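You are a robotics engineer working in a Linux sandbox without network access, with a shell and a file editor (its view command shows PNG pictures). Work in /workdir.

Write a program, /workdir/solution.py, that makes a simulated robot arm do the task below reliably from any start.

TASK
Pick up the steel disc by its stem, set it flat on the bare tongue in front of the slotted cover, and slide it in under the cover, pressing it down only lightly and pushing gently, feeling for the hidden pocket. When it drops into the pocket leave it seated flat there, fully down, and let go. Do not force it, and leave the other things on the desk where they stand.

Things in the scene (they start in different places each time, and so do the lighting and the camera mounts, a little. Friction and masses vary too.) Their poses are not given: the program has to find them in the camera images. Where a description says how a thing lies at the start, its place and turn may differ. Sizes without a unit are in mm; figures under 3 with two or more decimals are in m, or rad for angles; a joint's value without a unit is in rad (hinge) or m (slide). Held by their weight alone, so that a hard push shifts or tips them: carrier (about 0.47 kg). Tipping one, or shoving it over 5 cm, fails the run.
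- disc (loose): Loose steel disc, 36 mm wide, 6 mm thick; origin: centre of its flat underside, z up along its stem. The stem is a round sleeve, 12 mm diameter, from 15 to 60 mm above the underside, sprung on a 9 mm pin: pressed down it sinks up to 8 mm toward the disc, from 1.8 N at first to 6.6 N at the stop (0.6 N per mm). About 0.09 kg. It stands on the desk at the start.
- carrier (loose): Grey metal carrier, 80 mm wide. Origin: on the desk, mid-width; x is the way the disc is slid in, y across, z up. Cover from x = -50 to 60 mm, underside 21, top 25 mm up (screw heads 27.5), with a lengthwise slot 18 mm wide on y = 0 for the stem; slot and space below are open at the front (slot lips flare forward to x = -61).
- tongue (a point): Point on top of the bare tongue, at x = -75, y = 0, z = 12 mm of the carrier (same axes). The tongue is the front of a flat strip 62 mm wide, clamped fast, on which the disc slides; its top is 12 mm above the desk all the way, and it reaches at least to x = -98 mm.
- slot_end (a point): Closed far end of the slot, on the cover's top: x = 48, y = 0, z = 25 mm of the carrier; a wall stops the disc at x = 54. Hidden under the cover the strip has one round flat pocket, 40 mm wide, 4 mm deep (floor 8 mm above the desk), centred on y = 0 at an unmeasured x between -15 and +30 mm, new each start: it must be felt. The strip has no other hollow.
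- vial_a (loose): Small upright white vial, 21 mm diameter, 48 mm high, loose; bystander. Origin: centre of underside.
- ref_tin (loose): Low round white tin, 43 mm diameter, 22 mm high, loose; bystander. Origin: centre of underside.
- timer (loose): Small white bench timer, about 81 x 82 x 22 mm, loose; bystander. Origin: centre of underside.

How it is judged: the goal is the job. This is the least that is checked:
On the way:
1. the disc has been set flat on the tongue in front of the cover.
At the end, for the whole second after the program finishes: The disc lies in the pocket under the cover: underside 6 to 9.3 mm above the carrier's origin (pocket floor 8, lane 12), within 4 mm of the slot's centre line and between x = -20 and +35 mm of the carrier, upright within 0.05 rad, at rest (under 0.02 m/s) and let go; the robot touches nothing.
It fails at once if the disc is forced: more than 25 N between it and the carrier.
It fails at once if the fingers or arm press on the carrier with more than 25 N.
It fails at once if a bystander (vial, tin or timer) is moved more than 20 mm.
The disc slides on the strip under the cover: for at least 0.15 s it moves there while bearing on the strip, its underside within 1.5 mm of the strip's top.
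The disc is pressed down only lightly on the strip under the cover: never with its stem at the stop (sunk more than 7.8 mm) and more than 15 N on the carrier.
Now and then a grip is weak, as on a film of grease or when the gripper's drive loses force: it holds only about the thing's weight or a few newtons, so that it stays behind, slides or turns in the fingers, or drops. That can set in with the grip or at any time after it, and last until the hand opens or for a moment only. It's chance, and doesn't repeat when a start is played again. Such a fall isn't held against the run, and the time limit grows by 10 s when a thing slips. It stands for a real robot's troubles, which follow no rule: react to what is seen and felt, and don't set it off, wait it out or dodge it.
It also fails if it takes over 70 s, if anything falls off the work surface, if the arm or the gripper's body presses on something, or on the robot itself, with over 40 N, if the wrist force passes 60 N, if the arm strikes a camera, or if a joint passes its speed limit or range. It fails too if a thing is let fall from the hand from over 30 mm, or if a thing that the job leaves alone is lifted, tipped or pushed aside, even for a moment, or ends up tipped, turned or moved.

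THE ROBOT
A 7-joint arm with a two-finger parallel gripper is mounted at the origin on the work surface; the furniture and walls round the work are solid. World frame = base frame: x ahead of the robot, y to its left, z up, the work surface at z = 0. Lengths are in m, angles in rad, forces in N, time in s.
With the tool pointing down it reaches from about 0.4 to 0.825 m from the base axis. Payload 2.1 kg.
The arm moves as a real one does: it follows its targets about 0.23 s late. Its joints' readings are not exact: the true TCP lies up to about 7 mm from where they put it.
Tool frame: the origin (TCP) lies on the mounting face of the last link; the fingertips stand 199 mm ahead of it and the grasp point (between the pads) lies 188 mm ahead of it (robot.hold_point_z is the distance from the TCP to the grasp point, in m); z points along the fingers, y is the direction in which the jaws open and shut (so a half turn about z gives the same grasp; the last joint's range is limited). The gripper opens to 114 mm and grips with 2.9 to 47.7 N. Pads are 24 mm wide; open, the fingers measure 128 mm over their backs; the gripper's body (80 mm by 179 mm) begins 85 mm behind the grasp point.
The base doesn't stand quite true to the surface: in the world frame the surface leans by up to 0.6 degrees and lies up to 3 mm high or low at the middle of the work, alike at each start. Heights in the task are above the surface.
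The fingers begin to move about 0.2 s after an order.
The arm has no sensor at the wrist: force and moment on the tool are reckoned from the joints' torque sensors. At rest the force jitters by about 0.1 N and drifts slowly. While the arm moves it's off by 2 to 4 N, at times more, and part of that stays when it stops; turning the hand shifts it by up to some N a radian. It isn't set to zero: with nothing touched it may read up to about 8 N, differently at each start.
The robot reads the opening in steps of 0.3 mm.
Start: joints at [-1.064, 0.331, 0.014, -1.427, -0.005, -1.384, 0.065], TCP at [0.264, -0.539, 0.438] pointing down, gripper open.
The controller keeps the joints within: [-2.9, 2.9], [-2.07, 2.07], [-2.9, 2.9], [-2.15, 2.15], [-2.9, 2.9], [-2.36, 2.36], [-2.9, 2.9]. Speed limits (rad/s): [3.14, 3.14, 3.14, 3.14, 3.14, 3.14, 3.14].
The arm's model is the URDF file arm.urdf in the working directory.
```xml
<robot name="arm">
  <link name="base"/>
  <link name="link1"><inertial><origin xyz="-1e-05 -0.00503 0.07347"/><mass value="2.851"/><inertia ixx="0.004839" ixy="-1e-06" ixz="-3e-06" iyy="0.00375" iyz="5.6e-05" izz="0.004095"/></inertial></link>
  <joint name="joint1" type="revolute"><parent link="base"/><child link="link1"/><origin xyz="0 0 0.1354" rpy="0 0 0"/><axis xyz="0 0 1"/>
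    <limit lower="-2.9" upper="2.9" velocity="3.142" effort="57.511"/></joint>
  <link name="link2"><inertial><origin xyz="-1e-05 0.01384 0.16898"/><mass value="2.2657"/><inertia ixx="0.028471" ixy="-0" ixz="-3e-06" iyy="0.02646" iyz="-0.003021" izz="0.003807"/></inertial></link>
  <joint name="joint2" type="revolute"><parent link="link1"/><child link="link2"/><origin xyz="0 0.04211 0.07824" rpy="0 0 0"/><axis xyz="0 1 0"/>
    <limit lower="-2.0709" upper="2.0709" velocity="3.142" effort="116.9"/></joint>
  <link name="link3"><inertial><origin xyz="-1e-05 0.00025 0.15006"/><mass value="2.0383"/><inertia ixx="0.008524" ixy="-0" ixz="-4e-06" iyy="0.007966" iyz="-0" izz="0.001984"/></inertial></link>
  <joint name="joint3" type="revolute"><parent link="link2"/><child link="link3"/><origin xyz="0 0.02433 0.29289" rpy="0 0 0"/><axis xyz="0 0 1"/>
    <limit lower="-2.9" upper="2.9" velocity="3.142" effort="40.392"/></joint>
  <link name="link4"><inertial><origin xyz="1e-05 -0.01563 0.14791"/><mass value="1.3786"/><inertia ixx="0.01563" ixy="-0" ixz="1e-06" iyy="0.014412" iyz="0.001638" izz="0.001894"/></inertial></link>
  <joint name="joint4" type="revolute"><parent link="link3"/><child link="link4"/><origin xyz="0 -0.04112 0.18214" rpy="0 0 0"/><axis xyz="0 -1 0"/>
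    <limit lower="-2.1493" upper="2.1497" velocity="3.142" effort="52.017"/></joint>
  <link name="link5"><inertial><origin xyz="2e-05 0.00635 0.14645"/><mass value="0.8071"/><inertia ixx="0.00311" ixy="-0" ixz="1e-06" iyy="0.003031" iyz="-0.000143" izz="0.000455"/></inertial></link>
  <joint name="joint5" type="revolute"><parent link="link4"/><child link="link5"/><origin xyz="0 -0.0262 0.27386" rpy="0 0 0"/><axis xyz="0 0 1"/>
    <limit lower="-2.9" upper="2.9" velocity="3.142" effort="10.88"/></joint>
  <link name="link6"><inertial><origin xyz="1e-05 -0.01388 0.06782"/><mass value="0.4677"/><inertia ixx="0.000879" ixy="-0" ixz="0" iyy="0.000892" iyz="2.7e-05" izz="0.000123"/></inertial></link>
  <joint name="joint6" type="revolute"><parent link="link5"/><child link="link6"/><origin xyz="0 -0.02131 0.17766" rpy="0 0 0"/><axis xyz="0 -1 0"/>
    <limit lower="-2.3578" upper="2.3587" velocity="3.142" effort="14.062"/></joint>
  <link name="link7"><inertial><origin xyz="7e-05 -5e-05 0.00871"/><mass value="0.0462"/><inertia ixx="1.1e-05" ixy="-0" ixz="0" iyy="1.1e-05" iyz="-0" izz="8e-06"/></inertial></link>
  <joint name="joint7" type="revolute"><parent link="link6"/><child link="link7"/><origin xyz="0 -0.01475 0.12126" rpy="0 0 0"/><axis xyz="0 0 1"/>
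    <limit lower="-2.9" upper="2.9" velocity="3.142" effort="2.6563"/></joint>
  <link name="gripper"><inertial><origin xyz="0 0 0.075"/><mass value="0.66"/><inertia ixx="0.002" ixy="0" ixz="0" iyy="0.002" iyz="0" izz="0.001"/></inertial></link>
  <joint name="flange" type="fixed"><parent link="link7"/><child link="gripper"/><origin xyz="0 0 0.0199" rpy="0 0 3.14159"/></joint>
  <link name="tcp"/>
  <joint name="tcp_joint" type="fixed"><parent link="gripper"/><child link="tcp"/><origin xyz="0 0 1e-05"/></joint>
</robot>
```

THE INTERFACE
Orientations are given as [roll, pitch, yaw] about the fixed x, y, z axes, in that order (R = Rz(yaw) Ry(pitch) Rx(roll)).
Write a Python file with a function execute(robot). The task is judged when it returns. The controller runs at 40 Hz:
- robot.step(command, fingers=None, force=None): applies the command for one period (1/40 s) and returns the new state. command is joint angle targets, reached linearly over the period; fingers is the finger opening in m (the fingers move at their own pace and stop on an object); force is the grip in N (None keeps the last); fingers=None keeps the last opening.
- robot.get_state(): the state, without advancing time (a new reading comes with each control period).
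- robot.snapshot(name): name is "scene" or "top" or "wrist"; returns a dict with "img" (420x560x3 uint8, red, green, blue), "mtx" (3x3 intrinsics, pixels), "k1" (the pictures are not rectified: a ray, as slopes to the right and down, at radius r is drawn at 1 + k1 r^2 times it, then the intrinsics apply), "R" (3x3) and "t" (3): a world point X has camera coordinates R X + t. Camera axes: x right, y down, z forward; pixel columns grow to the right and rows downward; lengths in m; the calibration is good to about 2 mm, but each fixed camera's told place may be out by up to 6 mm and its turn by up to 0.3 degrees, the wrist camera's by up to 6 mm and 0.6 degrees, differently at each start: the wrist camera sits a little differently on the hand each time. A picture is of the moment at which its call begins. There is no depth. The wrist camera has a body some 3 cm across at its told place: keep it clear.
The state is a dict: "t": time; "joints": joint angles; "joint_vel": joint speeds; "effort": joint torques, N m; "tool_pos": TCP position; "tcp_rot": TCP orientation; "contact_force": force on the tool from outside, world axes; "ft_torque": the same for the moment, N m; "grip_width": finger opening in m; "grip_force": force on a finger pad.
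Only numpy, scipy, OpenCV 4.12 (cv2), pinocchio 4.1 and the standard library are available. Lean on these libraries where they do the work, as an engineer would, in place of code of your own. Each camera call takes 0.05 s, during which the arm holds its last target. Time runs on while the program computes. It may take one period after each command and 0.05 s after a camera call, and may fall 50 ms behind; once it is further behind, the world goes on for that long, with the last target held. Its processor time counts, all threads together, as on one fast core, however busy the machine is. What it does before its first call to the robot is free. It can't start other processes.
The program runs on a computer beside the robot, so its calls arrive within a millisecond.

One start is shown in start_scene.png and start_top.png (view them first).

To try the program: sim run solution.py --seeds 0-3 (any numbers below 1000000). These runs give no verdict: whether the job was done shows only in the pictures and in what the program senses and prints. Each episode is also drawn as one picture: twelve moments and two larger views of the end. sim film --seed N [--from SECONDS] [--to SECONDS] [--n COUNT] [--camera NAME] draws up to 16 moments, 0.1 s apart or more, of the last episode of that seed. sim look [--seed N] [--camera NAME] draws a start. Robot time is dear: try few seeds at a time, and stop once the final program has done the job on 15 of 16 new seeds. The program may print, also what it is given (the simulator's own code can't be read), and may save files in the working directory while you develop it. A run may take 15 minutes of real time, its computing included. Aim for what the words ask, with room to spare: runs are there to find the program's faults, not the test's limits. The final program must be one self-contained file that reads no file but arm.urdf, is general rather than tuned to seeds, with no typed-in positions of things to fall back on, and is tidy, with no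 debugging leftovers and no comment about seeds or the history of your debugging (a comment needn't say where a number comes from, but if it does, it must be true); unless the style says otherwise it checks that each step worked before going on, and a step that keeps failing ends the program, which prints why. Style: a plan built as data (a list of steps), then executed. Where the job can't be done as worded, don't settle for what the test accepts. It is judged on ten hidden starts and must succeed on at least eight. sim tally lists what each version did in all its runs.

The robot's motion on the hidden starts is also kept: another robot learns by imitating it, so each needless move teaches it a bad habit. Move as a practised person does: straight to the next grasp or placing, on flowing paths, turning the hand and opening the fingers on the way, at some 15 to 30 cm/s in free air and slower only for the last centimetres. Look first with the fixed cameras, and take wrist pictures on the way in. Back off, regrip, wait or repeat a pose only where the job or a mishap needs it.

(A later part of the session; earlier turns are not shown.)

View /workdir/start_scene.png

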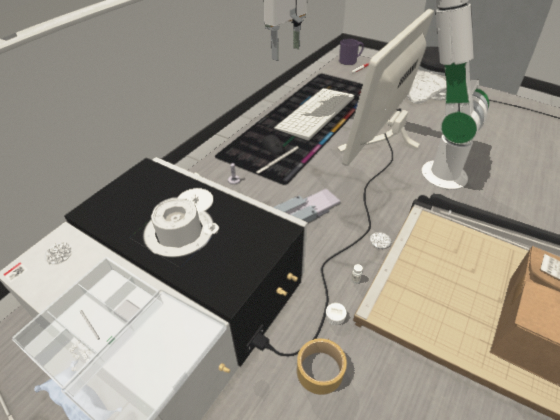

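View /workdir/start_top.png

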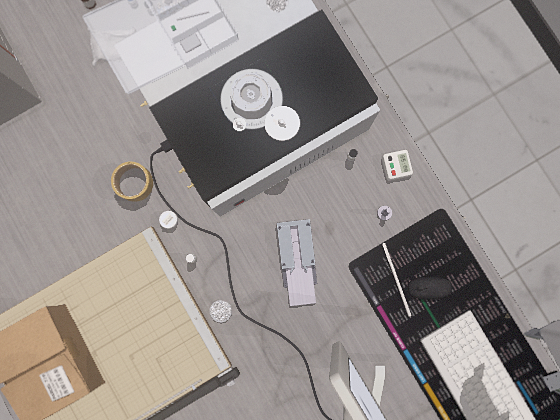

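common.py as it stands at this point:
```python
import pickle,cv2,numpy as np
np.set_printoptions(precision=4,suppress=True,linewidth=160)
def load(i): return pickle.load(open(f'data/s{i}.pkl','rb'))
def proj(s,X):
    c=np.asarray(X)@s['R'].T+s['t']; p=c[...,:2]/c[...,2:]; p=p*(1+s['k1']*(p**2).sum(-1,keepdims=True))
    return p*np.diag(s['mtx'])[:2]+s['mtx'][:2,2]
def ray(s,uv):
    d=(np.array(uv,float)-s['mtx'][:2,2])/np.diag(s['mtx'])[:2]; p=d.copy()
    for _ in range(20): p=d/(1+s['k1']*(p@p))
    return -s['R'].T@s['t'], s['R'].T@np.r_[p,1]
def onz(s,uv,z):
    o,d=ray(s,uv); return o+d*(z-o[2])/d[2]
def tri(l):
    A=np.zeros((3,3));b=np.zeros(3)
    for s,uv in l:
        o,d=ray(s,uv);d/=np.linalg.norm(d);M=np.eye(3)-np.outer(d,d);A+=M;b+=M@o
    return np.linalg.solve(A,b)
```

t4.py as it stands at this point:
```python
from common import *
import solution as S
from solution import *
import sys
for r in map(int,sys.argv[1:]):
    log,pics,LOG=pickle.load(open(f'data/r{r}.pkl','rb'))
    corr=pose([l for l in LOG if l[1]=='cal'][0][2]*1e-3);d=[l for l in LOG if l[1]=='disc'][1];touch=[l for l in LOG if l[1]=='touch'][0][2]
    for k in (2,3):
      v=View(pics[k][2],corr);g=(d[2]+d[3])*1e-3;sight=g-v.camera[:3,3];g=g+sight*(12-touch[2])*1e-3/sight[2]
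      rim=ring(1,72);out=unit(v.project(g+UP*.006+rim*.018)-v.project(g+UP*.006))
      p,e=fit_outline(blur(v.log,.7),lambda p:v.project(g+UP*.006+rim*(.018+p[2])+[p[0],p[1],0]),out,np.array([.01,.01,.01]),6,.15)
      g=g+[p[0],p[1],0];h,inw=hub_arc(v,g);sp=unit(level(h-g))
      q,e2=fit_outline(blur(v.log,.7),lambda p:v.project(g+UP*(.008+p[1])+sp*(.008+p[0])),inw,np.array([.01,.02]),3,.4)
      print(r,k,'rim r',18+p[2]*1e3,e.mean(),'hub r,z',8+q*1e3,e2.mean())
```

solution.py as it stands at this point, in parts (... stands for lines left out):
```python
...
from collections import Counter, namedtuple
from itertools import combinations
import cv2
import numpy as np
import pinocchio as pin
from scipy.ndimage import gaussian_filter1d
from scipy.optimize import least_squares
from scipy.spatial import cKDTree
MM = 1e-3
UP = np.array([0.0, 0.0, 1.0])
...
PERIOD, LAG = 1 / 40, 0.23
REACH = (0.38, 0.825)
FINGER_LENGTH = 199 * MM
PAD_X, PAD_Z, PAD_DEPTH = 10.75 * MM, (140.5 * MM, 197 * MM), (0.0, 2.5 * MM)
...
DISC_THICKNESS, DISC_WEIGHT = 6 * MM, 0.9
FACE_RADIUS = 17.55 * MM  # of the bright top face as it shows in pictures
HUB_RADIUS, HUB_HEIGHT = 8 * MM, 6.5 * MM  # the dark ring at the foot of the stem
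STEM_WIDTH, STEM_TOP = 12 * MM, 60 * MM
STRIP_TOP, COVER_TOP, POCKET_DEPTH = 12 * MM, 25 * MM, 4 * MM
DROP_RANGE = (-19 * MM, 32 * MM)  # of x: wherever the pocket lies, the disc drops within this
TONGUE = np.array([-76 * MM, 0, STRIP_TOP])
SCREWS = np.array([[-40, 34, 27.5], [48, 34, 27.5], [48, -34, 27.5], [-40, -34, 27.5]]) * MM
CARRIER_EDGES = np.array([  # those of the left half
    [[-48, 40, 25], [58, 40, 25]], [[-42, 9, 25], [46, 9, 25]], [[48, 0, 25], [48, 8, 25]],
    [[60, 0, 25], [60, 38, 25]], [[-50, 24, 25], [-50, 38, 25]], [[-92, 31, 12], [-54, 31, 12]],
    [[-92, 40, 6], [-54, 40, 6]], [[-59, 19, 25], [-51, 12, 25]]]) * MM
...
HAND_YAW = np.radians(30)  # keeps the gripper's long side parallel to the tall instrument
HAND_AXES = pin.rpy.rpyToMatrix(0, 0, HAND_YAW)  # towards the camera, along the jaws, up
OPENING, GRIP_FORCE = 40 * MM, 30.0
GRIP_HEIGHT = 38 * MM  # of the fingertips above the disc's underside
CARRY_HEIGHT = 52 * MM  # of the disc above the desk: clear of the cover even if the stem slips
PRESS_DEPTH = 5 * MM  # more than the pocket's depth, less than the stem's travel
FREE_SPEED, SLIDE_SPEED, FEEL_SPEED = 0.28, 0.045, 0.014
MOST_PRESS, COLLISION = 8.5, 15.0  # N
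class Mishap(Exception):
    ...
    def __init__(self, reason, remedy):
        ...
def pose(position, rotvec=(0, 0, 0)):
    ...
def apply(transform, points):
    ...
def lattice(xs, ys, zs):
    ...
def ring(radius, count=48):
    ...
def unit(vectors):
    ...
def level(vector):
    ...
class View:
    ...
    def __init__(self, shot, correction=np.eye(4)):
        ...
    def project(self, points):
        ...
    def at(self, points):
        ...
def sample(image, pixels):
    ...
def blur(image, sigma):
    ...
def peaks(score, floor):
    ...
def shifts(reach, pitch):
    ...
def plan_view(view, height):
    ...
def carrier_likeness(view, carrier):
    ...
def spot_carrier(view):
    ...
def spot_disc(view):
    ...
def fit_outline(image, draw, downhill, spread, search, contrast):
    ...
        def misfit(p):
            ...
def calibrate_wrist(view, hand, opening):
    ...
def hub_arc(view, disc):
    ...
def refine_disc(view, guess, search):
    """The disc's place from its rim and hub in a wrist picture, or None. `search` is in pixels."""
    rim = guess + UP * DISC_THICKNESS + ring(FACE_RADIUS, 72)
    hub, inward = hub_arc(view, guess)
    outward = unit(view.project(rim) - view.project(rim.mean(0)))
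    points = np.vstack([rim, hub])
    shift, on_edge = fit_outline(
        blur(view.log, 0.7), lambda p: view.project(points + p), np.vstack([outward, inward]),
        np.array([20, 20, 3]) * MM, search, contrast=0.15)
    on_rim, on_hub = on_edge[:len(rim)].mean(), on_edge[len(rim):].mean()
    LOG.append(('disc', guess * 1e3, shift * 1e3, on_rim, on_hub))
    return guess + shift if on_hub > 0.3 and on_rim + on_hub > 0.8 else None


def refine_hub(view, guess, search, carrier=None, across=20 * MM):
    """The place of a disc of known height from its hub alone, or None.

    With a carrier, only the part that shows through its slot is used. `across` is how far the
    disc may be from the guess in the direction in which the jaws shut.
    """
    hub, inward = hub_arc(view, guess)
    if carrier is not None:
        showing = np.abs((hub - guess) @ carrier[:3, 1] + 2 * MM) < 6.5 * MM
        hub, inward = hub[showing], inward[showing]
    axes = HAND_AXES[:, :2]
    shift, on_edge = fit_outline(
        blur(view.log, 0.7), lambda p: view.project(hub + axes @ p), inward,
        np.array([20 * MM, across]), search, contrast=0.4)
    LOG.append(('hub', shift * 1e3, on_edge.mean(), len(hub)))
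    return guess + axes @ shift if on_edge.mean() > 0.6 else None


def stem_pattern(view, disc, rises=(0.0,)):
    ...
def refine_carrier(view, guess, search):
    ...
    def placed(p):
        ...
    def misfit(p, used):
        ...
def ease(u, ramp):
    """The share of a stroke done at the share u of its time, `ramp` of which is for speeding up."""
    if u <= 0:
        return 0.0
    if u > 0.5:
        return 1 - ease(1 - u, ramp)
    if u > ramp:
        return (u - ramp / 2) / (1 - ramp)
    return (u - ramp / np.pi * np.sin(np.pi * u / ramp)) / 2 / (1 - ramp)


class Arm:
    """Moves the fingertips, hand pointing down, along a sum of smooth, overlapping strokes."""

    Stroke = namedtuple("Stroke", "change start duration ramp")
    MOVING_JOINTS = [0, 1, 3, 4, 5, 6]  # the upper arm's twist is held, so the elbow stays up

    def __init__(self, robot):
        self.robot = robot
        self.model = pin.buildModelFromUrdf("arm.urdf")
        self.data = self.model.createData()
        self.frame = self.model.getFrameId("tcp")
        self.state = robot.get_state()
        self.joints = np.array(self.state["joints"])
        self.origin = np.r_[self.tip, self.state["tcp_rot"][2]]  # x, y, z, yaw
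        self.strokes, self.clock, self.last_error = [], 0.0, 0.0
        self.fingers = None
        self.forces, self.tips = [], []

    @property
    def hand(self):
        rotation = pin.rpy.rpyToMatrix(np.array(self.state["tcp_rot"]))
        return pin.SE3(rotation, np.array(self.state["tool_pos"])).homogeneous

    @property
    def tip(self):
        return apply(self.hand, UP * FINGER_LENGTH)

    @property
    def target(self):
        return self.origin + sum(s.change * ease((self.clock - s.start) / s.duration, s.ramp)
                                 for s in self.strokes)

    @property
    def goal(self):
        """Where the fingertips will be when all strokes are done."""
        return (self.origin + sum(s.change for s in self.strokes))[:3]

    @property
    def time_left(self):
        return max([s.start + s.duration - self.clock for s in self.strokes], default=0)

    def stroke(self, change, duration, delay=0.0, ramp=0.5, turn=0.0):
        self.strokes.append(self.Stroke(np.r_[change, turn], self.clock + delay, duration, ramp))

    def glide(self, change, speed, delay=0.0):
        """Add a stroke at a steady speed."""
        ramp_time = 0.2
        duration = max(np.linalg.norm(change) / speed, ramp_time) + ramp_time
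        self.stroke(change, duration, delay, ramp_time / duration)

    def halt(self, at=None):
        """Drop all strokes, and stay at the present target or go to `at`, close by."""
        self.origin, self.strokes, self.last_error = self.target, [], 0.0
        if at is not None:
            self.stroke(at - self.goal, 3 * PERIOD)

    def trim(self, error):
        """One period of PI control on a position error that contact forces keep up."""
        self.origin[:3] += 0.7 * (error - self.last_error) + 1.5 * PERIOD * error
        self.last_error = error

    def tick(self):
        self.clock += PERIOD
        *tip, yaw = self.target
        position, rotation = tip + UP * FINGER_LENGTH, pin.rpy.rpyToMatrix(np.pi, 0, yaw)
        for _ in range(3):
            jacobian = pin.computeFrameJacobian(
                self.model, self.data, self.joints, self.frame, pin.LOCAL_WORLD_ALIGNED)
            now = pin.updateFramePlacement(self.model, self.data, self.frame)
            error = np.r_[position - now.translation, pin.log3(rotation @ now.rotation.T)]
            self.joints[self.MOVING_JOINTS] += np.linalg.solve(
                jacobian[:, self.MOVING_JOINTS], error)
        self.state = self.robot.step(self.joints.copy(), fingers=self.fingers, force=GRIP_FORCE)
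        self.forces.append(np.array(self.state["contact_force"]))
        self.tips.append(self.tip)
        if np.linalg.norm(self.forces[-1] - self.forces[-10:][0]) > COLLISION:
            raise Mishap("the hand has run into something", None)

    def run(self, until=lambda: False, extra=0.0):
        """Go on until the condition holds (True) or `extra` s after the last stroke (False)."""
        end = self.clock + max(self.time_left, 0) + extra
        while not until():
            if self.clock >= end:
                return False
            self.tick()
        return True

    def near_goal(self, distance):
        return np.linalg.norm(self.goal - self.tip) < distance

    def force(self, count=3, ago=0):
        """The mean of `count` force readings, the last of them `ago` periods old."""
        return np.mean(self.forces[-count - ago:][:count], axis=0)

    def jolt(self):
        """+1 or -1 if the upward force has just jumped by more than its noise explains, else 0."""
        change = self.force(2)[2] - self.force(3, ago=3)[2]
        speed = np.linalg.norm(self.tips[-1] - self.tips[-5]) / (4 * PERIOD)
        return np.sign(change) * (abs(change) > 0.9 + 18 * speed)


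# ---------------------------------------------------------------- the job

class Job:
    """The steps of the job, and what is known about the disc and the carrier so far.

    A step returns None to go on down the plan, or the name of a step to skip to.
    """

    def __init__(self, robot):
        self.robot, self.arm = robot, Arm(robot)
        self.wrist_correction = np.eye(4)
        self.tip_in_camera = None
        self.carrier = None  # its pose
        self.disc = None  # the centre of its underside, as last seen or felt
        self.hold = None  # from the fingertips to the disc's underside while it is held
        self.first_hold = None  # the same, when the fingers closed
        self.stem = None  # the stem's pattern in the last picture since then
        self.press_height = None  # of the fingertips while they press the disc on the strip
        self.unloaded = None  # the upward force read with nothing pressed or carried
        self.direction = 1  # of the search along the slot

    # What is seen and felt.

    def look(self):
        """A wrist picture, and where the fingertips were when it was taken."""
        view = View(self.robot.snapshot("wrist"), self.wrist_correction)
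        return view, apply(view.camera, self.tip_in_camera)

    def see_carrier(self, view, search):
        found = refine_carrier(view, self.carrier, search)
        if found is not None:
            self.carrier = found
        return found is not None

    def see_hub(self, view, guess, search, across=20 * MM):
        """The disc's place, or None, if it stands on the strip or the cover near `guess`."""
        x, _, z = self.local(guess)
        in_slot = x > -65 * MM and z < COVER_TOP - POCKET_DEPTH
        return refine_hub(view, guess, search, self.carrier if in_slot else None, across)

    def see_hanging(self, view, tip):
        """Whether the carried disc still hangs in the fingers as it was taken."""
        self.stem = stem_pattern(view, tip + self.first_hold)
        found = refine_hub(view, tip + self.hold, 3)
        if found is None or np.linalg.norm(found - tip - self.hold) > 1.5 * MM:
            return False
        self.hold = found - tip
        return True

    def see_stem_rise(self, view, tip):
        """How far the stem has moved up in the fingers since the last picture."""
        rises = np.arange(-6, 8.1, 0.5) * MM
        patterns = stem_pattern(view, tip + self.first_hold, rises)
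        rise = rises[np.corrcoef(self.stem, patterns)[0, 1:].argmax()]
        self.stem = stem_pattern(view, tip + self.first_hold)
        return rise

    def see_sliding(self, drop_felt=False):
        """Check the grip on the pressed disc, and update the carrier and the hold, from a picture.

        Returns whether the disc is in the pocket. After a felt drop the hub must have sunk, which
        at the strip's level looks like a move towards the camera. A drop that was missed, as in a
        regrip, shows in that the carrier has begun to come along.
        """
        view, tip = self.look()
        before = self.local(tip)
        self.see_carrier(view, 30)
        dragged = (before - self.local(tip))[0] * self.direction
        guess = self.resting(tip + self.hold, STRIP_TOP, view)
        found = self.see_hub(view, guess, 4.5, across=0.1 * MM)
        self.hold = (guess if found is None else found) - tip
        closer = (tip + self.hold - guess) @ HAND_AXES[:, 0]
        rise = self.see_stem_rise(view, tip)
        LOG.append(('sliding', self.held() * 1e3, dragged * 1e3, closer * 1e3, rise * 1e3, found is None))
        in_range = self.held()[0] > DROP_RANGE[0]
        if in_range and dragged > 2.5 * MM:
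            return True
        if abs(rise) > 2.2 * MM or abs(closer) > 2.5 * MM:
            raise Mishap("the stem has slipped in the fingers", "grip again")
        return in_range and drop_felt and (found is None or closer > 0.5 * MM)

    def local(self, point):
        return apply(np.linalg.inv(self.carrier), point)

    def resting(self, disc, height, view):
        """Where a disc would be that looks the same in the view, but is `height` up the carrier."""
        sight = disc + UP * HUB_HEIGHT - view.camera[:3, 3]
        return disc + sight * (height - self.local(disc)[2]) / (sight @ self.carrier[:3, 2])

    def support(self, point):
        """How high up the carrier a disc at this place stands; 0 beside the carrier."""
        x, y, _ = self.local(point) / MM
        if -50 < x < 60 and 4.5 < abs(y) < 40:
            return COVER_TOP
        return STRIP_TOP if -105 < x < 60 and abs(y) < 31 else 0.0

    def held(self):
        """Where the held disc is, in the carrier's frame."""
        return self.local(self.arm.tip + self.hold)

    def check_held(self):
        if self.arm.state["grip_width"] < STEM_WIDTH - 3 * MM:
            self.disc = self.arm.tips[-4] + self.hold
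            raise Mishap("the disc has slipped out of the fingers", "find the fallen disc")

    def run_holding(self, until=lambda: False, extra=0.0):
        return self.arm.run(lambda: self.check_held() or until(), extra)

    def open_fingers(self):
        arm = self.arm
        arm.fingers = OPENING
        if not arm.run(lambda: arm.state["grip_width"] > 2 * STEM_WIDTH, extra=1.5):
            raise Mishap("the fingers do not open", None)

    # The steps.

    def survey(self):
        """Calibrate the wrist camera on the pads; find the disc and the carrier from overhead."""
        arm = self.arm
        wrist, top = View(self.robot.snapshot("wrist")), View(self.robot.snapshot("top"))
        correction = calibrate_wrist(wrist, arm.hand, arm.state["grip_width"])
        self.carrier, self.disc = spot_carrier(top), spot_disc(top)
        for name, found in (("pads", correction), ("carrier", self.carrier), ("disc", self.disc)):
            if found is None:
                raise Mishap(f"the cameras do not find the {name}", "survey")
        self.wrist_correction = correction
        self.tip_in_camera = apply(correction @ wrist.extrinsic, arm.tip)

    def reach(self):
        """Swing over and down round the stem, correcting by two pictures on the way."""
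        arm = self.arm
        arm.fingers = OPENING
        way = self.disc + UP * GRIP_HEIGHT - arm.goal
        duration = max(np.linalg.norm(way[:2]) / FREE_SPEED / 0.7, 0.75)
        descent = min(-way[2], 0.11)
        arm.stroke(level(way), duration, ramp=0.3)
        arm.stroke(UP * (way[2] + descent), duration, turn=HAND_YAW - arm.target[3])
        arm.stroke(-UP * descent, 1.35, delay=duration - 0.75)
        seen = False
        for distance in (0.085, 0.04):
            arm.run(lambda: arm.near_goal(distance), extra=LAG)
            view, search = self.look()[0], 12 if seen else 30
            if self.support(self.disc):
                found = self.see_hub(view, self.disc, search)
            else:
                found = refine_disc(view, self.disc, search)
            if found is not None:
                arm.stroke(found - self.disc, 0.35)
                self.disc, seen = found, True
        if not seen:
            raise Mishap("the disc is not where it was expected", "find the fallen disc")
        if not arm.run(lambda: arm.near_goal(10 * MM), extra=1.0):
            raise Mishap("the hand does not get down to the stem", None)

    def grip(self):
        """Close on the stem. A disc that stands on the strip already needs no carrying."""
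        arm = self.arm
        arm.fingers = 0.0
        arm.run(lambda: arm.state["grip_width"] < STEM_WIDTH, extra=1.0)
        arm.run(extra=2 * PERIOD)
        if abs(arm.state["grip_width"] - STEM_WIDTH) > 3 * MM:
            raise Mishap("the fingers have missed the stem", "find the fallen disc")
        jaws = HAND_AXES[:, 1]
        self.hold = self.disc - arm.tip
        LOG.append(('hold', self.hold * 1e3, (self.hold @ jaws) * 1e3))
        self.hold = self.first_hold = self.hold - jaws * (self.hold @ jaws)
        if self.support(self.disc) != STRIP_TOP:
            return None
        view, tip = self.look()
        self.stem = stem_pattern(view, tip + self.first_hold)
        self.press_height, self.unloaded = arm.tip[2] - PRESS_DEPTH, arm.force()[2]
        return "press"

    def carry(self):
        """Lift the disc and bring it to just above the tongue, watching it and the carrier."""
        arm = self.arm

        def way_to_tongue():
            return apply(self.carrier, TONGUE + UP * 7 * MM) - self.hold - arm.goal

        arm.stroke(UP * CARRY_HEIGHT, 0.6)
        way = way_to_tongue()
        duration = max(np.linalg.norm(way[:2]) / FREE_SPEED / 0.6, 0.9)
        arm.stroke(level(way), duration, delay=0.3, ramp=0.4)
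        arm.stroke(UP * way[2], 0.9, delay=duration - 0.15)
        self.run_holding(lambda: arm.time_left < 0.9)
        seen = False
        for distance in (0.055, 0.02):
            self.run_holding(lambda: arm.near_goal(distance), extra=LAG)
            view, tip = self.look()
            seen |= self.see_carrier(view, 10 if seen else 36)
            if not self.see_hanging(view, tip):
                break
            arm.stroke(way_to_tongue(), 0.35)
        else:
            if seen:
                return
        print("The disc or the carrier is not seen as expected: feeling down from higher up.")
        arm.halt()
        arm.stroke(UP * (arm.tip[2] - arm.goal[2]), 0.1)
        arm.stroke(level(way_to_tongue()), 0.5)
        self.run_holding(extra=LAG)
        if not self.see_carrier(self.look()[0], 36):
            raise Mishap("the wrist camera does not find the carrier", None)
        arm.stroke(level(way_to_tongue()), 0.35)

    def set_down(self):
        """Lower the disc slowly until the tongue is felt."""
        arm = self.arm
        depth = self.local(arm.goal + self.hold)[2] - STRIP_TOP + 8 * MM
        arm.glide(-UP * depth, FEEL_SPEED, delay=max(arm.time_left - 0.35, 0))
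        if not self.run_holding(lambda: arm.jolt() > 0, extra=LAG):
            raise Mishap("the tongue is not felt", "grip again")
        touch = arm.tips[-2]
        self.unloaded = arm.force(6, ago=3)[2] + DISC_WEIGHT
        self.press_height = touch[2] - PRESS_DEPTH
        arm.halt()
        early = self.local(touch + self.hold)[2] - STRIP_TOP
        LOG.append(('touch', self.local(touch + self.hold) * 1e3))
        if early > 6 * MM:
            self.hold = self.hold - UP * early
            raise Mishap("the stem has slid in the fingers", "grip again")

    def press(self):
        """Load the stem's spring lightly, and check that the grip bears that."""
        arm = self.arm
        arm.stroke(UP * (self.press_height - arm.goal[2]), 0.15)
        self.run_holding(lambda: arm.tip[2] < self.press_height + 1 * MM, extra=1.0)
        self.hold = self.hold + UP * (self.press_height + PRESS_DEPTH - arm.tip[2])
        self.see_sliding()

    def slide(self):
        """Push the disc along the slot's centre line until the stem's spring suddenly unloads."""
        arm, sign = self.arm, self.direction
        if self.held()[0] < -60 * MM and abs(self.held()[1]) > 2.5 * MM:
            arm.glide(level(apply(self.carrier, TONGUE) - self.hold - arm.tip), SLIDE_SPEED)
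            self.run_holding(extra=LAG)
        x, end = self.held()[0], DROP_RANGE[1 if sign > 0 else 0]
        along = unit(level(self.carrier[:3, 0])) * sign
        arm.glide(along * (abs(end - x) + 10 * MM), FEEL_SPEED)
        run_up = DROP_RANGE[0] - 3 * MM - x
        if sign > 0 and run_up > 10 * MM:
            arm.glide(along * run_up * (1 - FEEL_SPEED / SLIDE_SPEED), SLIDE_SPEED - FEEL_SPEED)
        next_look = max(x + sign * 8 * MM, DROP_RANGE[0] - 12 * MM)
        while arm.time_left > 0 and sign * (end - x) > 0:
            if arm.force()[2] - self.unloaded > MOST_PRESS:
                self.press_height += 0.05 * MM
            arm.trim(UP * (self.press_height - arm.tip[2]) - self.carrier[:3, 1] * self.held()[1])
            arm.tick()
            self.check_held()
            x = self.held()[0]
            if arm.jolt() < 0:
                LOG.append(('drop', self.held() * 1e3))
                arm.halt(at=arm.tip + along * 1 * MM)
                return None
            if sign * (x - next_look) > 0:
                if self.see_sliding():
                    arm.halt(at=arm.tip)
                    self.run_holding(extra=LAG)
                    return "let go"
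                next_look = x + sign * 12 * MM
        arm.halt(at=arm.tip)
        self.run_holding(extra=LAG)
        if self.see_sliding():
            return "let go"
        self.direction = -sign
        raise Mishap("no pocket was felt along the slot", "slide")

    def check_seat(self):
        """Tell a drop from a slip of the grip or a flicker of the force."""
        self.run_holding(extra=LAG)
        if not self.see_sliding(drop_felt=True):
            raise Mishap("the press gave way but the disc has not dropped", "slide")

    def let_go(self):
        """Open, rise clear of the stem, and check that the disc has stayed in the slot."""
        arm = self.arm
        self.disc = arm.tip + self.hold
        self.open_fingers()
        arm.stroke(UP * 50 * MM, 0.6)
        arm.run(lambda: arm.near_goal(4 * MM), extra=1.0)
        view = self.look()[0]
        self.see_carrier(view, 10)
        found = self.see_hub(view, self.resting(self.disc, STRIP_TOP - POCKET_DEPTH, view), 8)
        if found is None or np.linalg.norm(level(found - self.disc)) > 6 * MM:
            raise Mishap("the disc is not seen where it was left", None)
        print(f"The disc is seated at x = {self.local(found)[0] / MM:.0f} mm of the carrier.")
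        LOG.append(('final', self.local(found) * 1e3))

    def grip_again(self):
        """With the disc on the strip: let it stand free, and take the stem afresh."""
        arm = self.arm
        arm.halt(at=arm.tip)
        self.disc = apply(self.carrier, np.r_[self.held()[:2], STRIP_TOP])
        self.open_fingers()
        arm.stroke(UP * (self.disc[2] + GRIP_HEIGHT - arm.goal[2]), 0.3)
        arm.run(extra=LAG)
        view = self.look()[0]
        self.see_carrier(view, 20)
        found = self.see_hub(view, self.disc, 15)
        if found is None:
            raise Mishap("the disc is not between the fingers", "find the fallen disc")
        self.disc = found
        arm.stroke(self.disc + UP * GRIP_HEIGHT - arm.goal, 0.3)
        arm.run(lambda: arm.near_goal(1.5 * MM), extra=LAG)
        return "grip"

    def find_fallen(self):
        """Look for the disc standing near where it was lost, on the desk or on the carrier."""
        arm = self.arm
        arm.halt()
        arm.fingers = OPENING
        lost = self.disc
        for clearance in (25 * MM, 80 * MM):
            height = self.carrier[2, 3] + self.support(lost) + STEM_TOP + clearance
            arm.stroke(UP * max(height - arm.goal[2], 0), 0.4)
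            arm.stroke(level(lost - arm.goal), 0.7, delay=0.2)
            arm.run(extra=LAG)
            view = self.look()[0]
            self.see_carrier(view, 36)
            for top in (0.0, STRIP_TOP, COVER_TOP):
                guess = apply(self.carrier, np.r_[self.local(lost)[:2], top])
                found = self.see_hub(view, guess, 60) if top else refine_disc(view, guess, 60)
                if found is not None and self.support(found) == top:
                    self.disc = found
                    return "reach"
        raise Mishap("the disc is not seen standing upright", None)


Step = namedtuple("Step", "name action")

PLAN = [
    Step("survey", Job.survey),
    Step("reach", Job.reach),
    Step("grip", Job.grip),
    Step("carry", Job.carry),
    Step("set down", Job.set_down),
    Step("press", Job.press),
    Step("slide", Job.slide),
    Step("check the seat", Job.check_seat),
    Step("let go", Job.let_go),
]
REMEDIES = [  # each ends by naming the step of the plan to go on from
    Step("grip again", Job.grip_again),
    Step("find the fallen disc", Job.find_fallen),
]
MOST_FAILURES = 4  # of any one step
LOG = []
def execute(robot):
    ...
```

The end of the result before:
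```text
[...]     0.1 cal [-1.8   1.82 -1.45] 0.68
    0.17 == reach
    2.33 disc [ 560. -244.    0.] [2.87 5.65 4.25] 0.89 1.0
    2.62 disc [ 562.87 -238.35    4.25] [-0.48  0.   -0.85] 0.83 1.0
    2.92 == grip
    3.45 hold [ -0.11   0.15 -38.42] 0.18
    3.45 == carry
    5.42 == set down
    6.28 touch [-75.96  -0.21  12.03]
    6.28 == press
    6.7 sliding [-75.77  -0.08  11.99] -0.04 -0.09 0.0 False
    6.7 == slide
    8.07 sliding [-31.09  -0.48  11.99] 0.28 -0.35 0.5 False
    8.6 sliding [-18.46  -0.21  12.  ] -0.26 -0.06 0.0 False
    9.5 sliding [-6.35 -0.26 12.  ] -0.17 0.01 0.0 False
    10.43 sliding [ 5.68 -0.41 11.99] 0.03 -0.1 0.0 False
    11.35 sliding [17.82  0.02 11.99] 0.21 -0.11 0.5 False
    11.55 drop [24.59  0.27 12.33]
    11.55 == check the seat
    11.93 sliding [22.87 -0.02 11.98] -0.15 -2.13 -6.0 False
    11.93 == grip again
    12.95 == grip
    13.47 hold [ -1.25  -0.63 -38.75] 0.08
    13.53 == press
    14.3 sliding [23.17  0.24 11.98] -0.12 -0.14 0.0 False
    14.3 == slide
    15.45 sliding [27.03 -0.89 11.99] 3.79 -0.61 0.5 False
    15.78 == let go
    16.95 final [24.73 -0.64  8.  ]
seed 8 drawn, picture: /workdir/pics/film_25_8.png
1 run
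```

```bash
cd /workdir; python3 show.py 10 3
```

View /workdir/z.png

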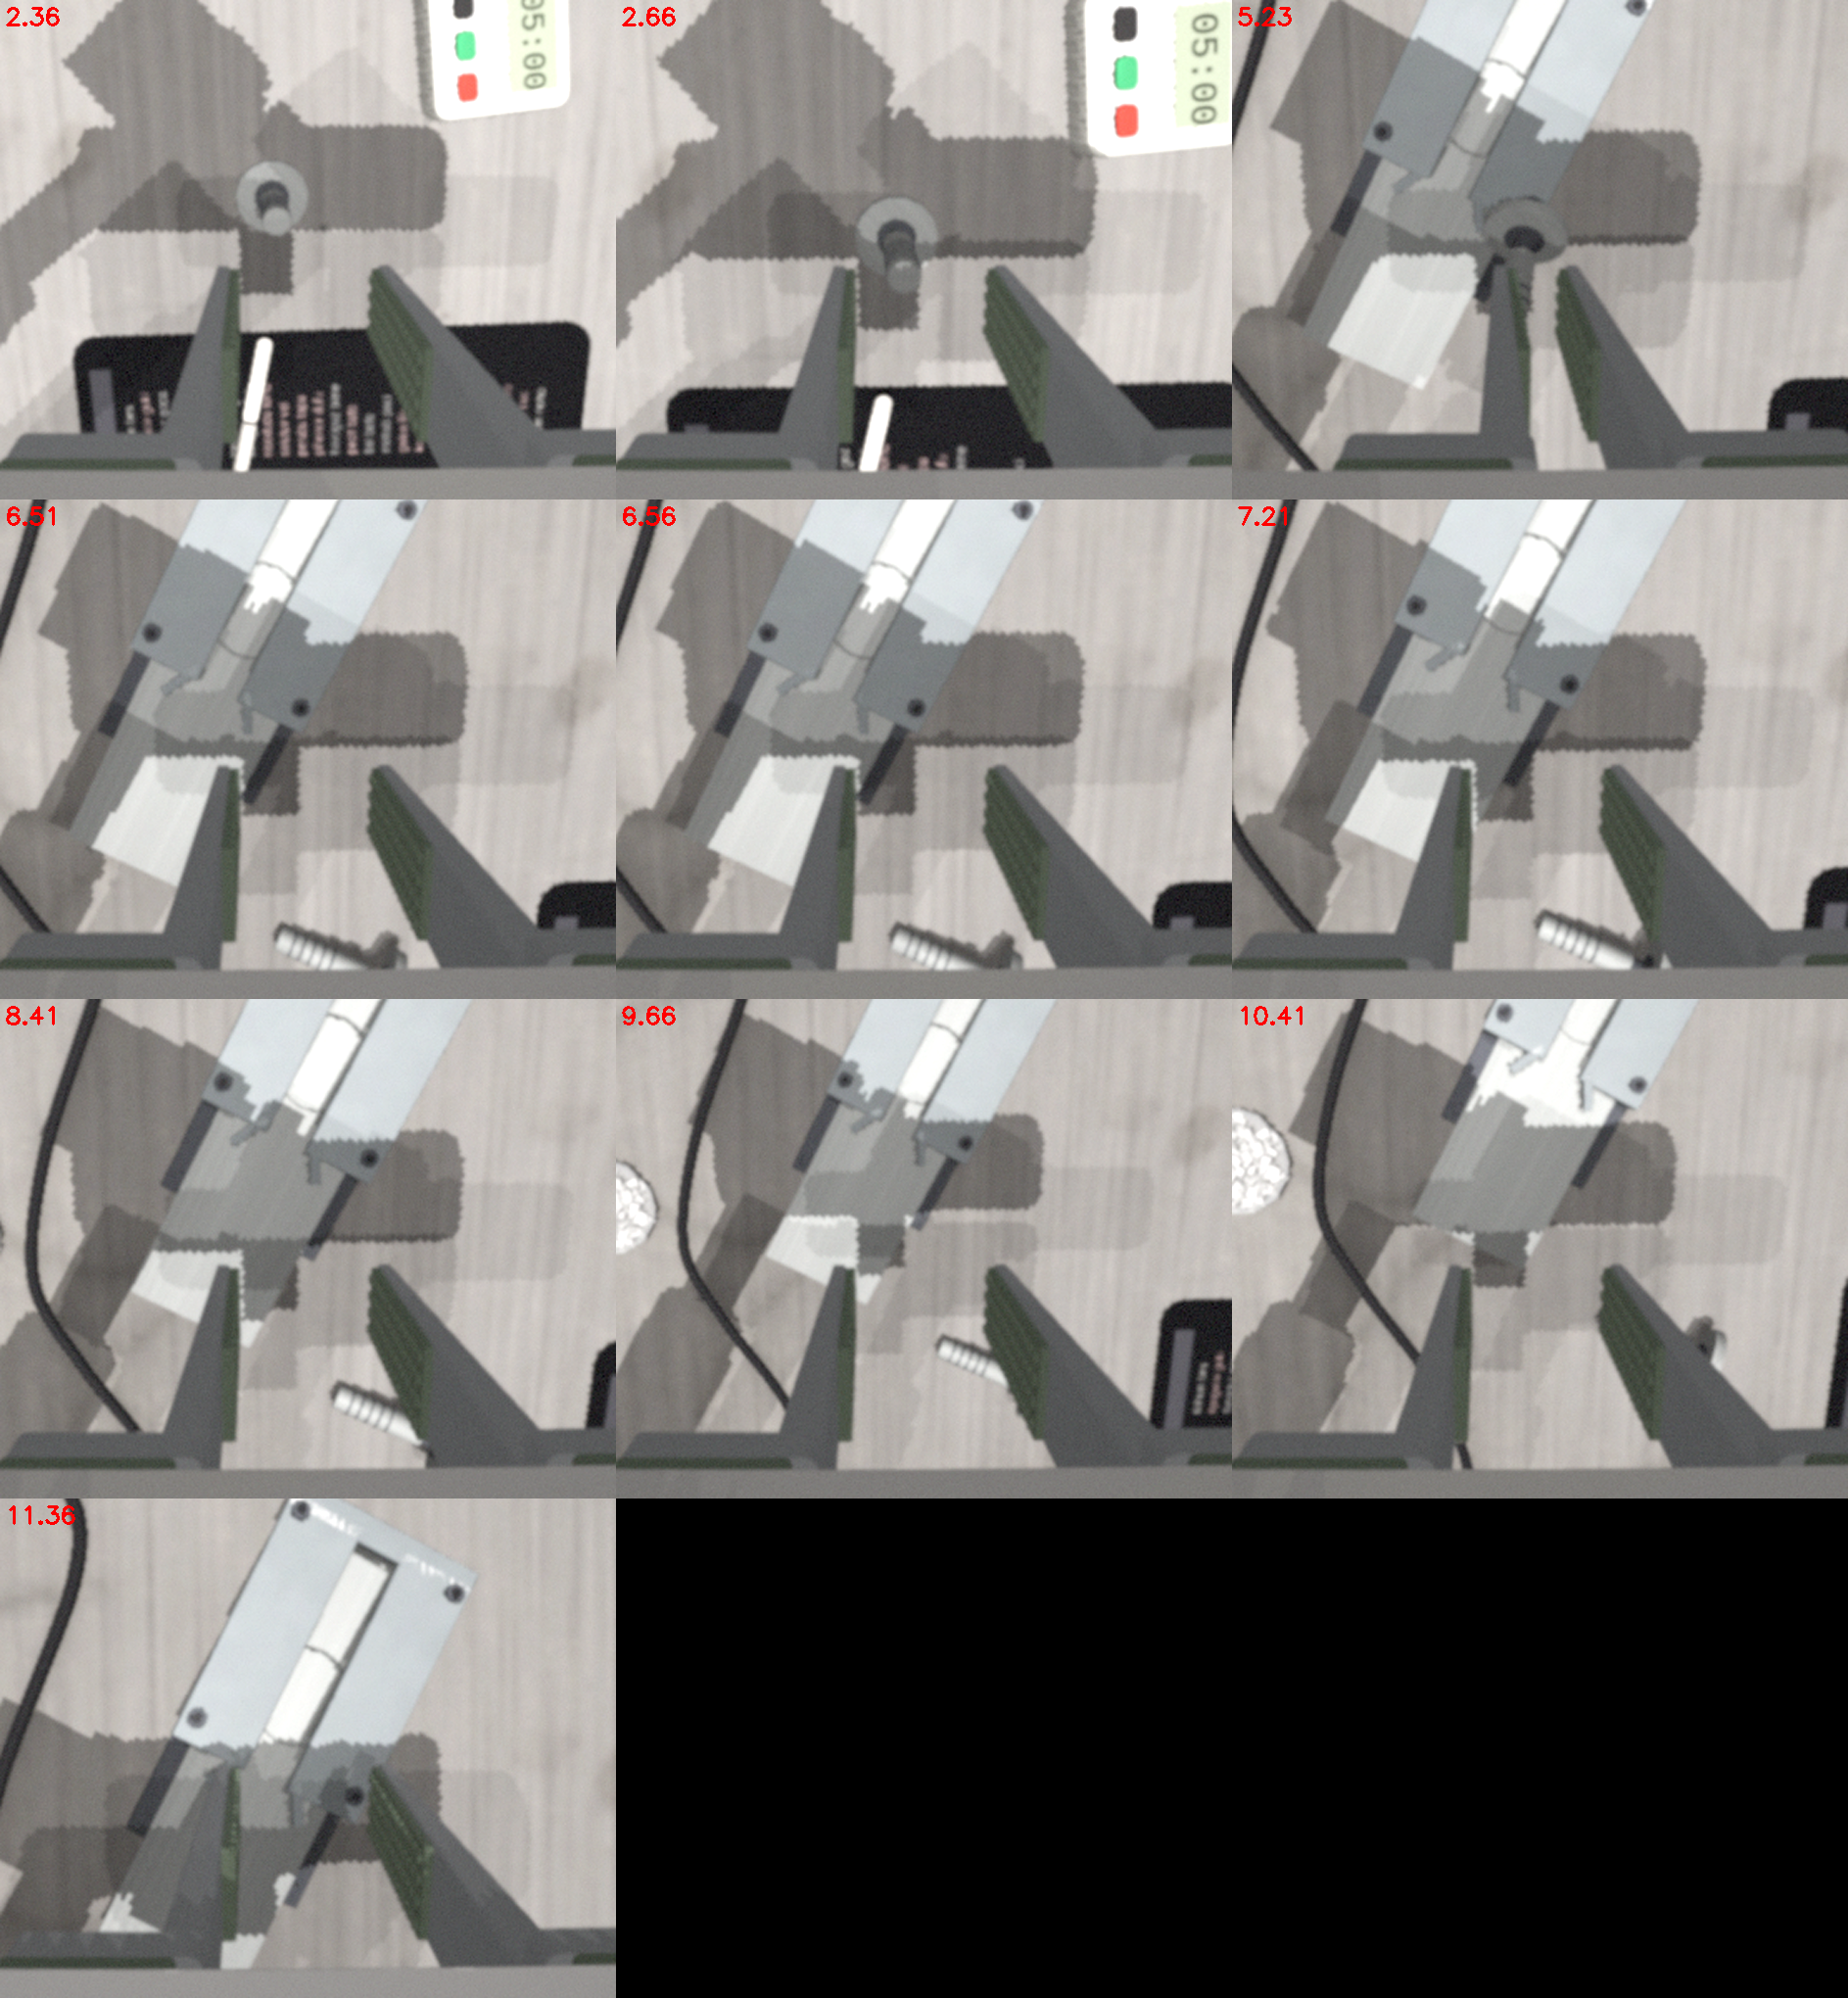

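```bash
cd /workdir; python3 - <<'E'
s=open('solution.py').read()
def rep(a,b,new):
    global s
    i=s.index(a);j=s.index(b,i) if b else len(s);s=s[:i]+new+s[j:]
def sub(a,b):
    global s
    assert s.count(a)==1,a
    s=s.replace(a,b)
sub("    return guess + shift if on_hub > 0.3 and on_rim + on_hub > 0.8 else None","    return guess + shift if min(on_rim, on_hub) > 0.45 and abs(shift[2]) < 12 * MM else None")
sub("    return guess + axes @ shift if on_edge.mean() > 0.6 else None","    enough = 0.6 if search < 5 else 0.85  # a wider search turns up more look-alikes\n    return guess + axes @ shift if on_edge.mean() > enough else None")
rep('    def see_stem_rise','    def see_sliding','''    def see_stem_firm(self, view, tip):
        """Whether the stem sits in the fingers as it did in the last picture."""
        rises = np.arange(-6, 8.1, 0.5) * MM
        match = np.corrcoef(self.stem, stem_pattern(view, tip + self.first_hold, rises))[0, 1:]
        self.stem = stem_pattern(view, tip + self.first_hold)
        LOG.append(('stem', rises[match.argmax()] * 1e3, match.max()))
        return match.max() > 0.6 and abs(rises[match.argmax()]) < 2.2 * MM

''')
sub("        rise = self.see_stem_rise(view, tip)\n","")
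sub("closer * 1e3, rise * 1e3,","closer * 1e3,")
sub("if abs(rise) > 2.2 * MM or abs(closer)","if not self.see_stem_firm(view, tip) or abs(closer)")
sub('''            raise Mishap("the disc has slipped out of the fingers", "find the fallen disc")''','''            on_strip = self.support(self.disc) == STRIP_TOP and self.held()[2] < COVER_TOP - 8 * MM
            raise Mishap("the disc has slipped out of the fingers",
                         "grip again" if on_strip else "find the fallen disc")''')
sub("found = self.see_hub(view, guess, 60) if top else refine_disc(view, guess, 60)","found = (refine_hub if top else refine_disc)(view, guess, 75)")
open('solution.py','w').write(s)
E
cat > t7.py <<'E'
from common import *
import solution as S
from solution import *
for r,ks in ((10,range(5,12)),(7,[4]),(9,[4]),(8,[6,10]),(6,[6])):
    log,pics,LG=pickle.load(open(f'data/r{r}.pkl','rb'))
    corr=pose([l for l in LG if l[1]=='cal'][0][2]*1e-3)
    for k in ks:
        v=View(pics[k][2],corr);o=[]
        for top in (0,.012,.025):
            g=level(pics[k][1]['tool_pos'])+UP*(top+.002)+[.01,.01,0]
            f=(refine_hub if top else refine_disc)(v,g,75);o.append((f is not None,np.round(S.LOG[-1][-2:],2)))
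        print(r,k,round(pics[k][1]['t'],2),o)
E
python3 t7.py; cat solution.py harness.py > dev.py; sim run dev.py --seeds 20-27 > out.txt; grep -v -E " (hub|car|stem|sliding) |==|drawn" out.txt; grep -E "car none|True" out.txt; grep " stem" out.txt | sort -k4 -n | head -3;  grep " stem" out.txt | sort -k3 -n | sed -n '1,2p;$p'; grep -A3 "check the seat" out.txt | grep sliding
```

```text
10 5 6.51 [(False, array([0.31, 0.  ])), (False, array([ 0.64, 33.  ])), (False, array([ 0.55, 33.  ]))]
10 6 6.56 [(False, array([0.28, 0.  ])), (False, array([ 0.67, 33.  ])), (False, array([ 0.58, 33.  ]))]
10 7 7.21 [(False, array([0.35, 0.  ])), (False, array([ 0.64, 33.  ])), (False, array([ 0.52, 33.  ]))]
10 8 8.41 [(False, array([0.42, 0.  ])), (False, array([ 0.7, 33. ])), (False, array([ 0.67, 33.  ]))]
10 9 9.66 [(False, array([0.17, 0.73])), (True, array([ 1., 33.])), (True, array([ 0.94, 33.  ]))]
10 10 10.41 [(False, array([0.12, 0.73])), (False, array([ 0.85, 33.  ])), (False, array([ 0.67, 33.  ]))]
10 11 11.36 [(False, array([0.33, 0.  ])), (False, array([ 0.59, 34.  ])), (False, array([ 0.59, 34.  ]))]
7 4 5.94 [(True, array([0.78, 1.  ])), (True, array([ 1., 33.])), (True, array([ 0.97, 33.  ]))]
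9 4 5.75 [(True, array([0.82, 1.  ])), (True, array([ 1., 34.])), (True, array([ 1., 34.]))]
8 6 6.68 [(False, array([0.36, 0.94])), (True, array([ 0.88, 34.  ])), (False, array([ 0.82, 34.  ]))]
8 10 10.16 [(False, array([0.22, 1.  ])), (True, array([ 1., 34.])), (True, array([ 0.97, 34.  ]))]
6 6 6.67 [(False, array([0.42, 0.94])), (True, array([ 0.94, 34.  ])), (True, array([ 0.91, 34.  ]))]
seed 20: ran (14.25 s, 0.15 s of it while the program computed)
  peaks (forces smoothed over 0.04 s; joint_speed as a share of its limit): {'wrist_N': 5.09, 'joint_speed': 0.27}
  printed:
    The disc is seated at x = 17 mm of the carrier.
    run 14
    0.1 cal [ 0.06 -0.14 -3.24] 0.81
    2.73 disc [ 640. -230.    0.] [ 1.22 12.88  6.4 ] 1.0 0.94
    3.05 disc [ 641.22 -217.12    6.4 ] [ 0.51  0.1  -0.14] 0.88 0.97
    3.85 hold [  0.21   1.07 -38.45] 0.82
    6.5 touch [-76.02  -0.17  16.05]
    11.38 drop [15.23 -0.07 11.8 ]
    12.95 final [16.82 -0.63  8.  ]
seed 21: ran (13.74 s, 0.09 s of it while the program computed)
  peaks (forces smoothed over 0.04 s; joint_speed as a share of its limit): {'wrist_N': 5.21, 'joint_speed': 0.3}
  printed:
    The disc is seated at x = 13 mm of the carrier.
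    run 13
    0.1 cal [ 0.34 -1.81 -3.09] 0.64
    2.49 disc [ 634. -282.    0.] [-2.31 -0.06  0.32] 0.53 1.0
    2.84 disc [ 631.69 -282.06    0.32] [-0.01  0.2   1.51] 0.74 1.0
    3.59 hold [  0.04   0.32 -38.49] 0.25
    6.27 touch [-76.09  -1.26   9.49]
    10.89 drop [11.34 -0.73 11.89]
    12.44 final [12.59 -0.95  8.  ]
seed 22: ran (14.32 s, 0.07 s of it while the program computed)
  peaks (forces smoothed over 0.04 s; joint_speed as a share of its limit): {'wrist_N': 5.08, 'joint_speed': 0.28}
  printed:
    The disc is seated at x = 22 mm of the carrier.
    run 15
    0.1 cal [0.56 0.65 0.82] 0.81
    2.55 disc [ 586. -206.    0.] [4.42 5.4  3.31] 0.93 1.0
    2.85 disc [ 590.42 -200.6     3.31] [-0.15 -0.12 -0.44] 0.85 1.0
    3.67 hold [ -0.02   0.29 -38.43] 0.26
    6.25 touch [-75.97  -0.2   12.34]
    11.47 drop [20.5   0.02 11.82]
    13.03 final [21.84 -0.15  8.  ]
seed 23: ran (12.23 s, 0.13 s of it while the program computed)
  peaks (forces smoothed over 0.04 s; joint_speed as a share of its limit): {'wrist_N': 5.32, 'joint_speed': 0.23}
  printed:
    The disc is seated at x = -4 mm of the carrier.
    run 12
    0.1 cal [ 0.32  2.53 -5.66] 0.73
    2.81 disc [ 560. -132.    0.] [1.07 5.24 4.56] 0.89 1.0
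    3.11 disc [ 561.07 -126.76    4.56] [0.24 0.29 0.1 ] 0.82 1.0
    3.93 hold [ -0.12   0.08 -38.4 ] 0.12
    6.11 touch [-75.99  -0.37  14.91]
    9.38 drop [-5.81 -0.15 11.88]
    10.93 final [-4.24 -0.18  8.  ]
seed 24: ran (13.94 s, 0.09 s of it while the program computed)
  peaks (forces smoothed over 0.04 s; joint_speed as a share of its limit): {'wrist_N': 5.31, 'joint_speed': 0.24}
  printed:
    The disc is seated at x = 10 mm of the carrier.
    run 17
    0.1 cal [-4.79 -5.62 -0.49] 0.76
    2.82 disc [ 628. -178.    0.] [ 6.19 -3.04  1.37] 0.88 1.0
    3.14 disc [ 634.19 -181.04    1.37] [ 0.18 -0.17  1.41] 0.85 0.94
    3.92 hold [ -0.08   0.22 -38.41] 0.23
    6.77 touch [-76.04  -0.61  12.08]
    11.09 drop [ 8.38 -0.34 11.77]
    12.64 final [9.8  0.48 8.  ]
seed 25: ran (12.04 s, 0.14 s of it while the program computed)
  peaks (forces smoothed over 0.04 s; joint_speed as a share of its limit): {'wrist_N': 5.32, 'joint_speed': 0.25}
  printed:
    The disc is seated at x = -12 mm of the carrier.
    run 16
    0.1 cal [-4.07  2.07 -0.81] 0.79
    2.79 disc [ 610. -176.    0.] [6.4  5.87 5.02] 0.96 1.0
    3.12 disc [ 616.4  -170.13    5.02] [-0.   -0.41 -0.88] 0.81 1.0
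    3.94 hold [  0.06   0.77 -38.39] 0.64
    6.54 touch [-75.98  -0.21  13.51]
    9.19 drop [-13.78  -0.12  11.86]
    10.74 final [-12.41   0.24   8.  ]
seed 26: ran (13.96 s, 0.08 s of it while the program computed)
  peaks (forces smoothed over 0.04 s; joint_speed as a share of its limit): {'wrist_N': 5.16, 'joint_speed': 0.26}
  printed:
    The disc is seated at x = 16 mm of the carrier.
    run 18
    0.1 cal [-1.58  4.76 -1.35] 0.81
    2.61 disc [ 568. -176.    0.] [ 9.38 -0.06  4.22] 0.78 1.0
    2.91 disc [ 577.38 -176.06    4.22] [-0.73 -0.71 -1.74] 0.83 1.0
    3.73 hold [  0.32   1.31 -38.46] 0.98
    6.31 touch [-75.93   0.45  13.38]
    11.11 drop [14.23 -0.08 11.75]
    12.66 final [15.6  -0.17  8.  ]
seed 27: ran (15.17 s, 0.09 s of it while the program computed)
  peaks (forces smoothed over 0.04 s; joint_speed as a share of its limit): {'wrist_N': 5.32, 'joint_speed': 0.28}
  printed:
    The disc is seated at x = 24 mm of the carrier.
    run 19
    0.1 cal [ 3.49 -1.37  0.4 ] 0.76
    2.62 disc [ 634. -240.    0.] [-1.41  7.45  4.15] 0.93 1.0
    2.94 disc [ 632.59 -232.55    4.15] [-0.17  0.07 -0.82] 0.74 1.0
    3.77 hold [  0.21   0.49 -38.33] 0.31
    6.84 touch [-75.95  -0.14  12.07]
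    12.29 drop [23.22 -0.23 11.83]
    13.87 final [24.23  0.05  8.  ]
8 run
    11.47 stem -1.5 0.75
    6.56 stem 0.0 0.77
    7.96 stem -1.5 0.81
    11.47 stem -1.5 0.75
    7.96 stem -1.5 0.81
    8.59 stem 1.5 0.93
    11.75 sliding [17.51  0.63 12.01] -0.21 1.06 False
    11.27 sliding [13.46  0.2  11.99] -0.26 1.16 False
    11.85 sliding [22.34  0.83 12.02] -0.04 1.1 False
    9.76 sliding [-3.14  0.71 12.02] 0.05 1.47 False
    11.47 sliding [10.51  1.24 11.99] 0.05 1.54 False
    9.57 sliding [-11.39   1.    11.99] -0.06 1.44 False
    11.48 sliding [16.61  0.58 11.99] 0.07 1.23 False
    12.67 sliding [25.12  0.62 12.01] 0.04 1.07 False
```

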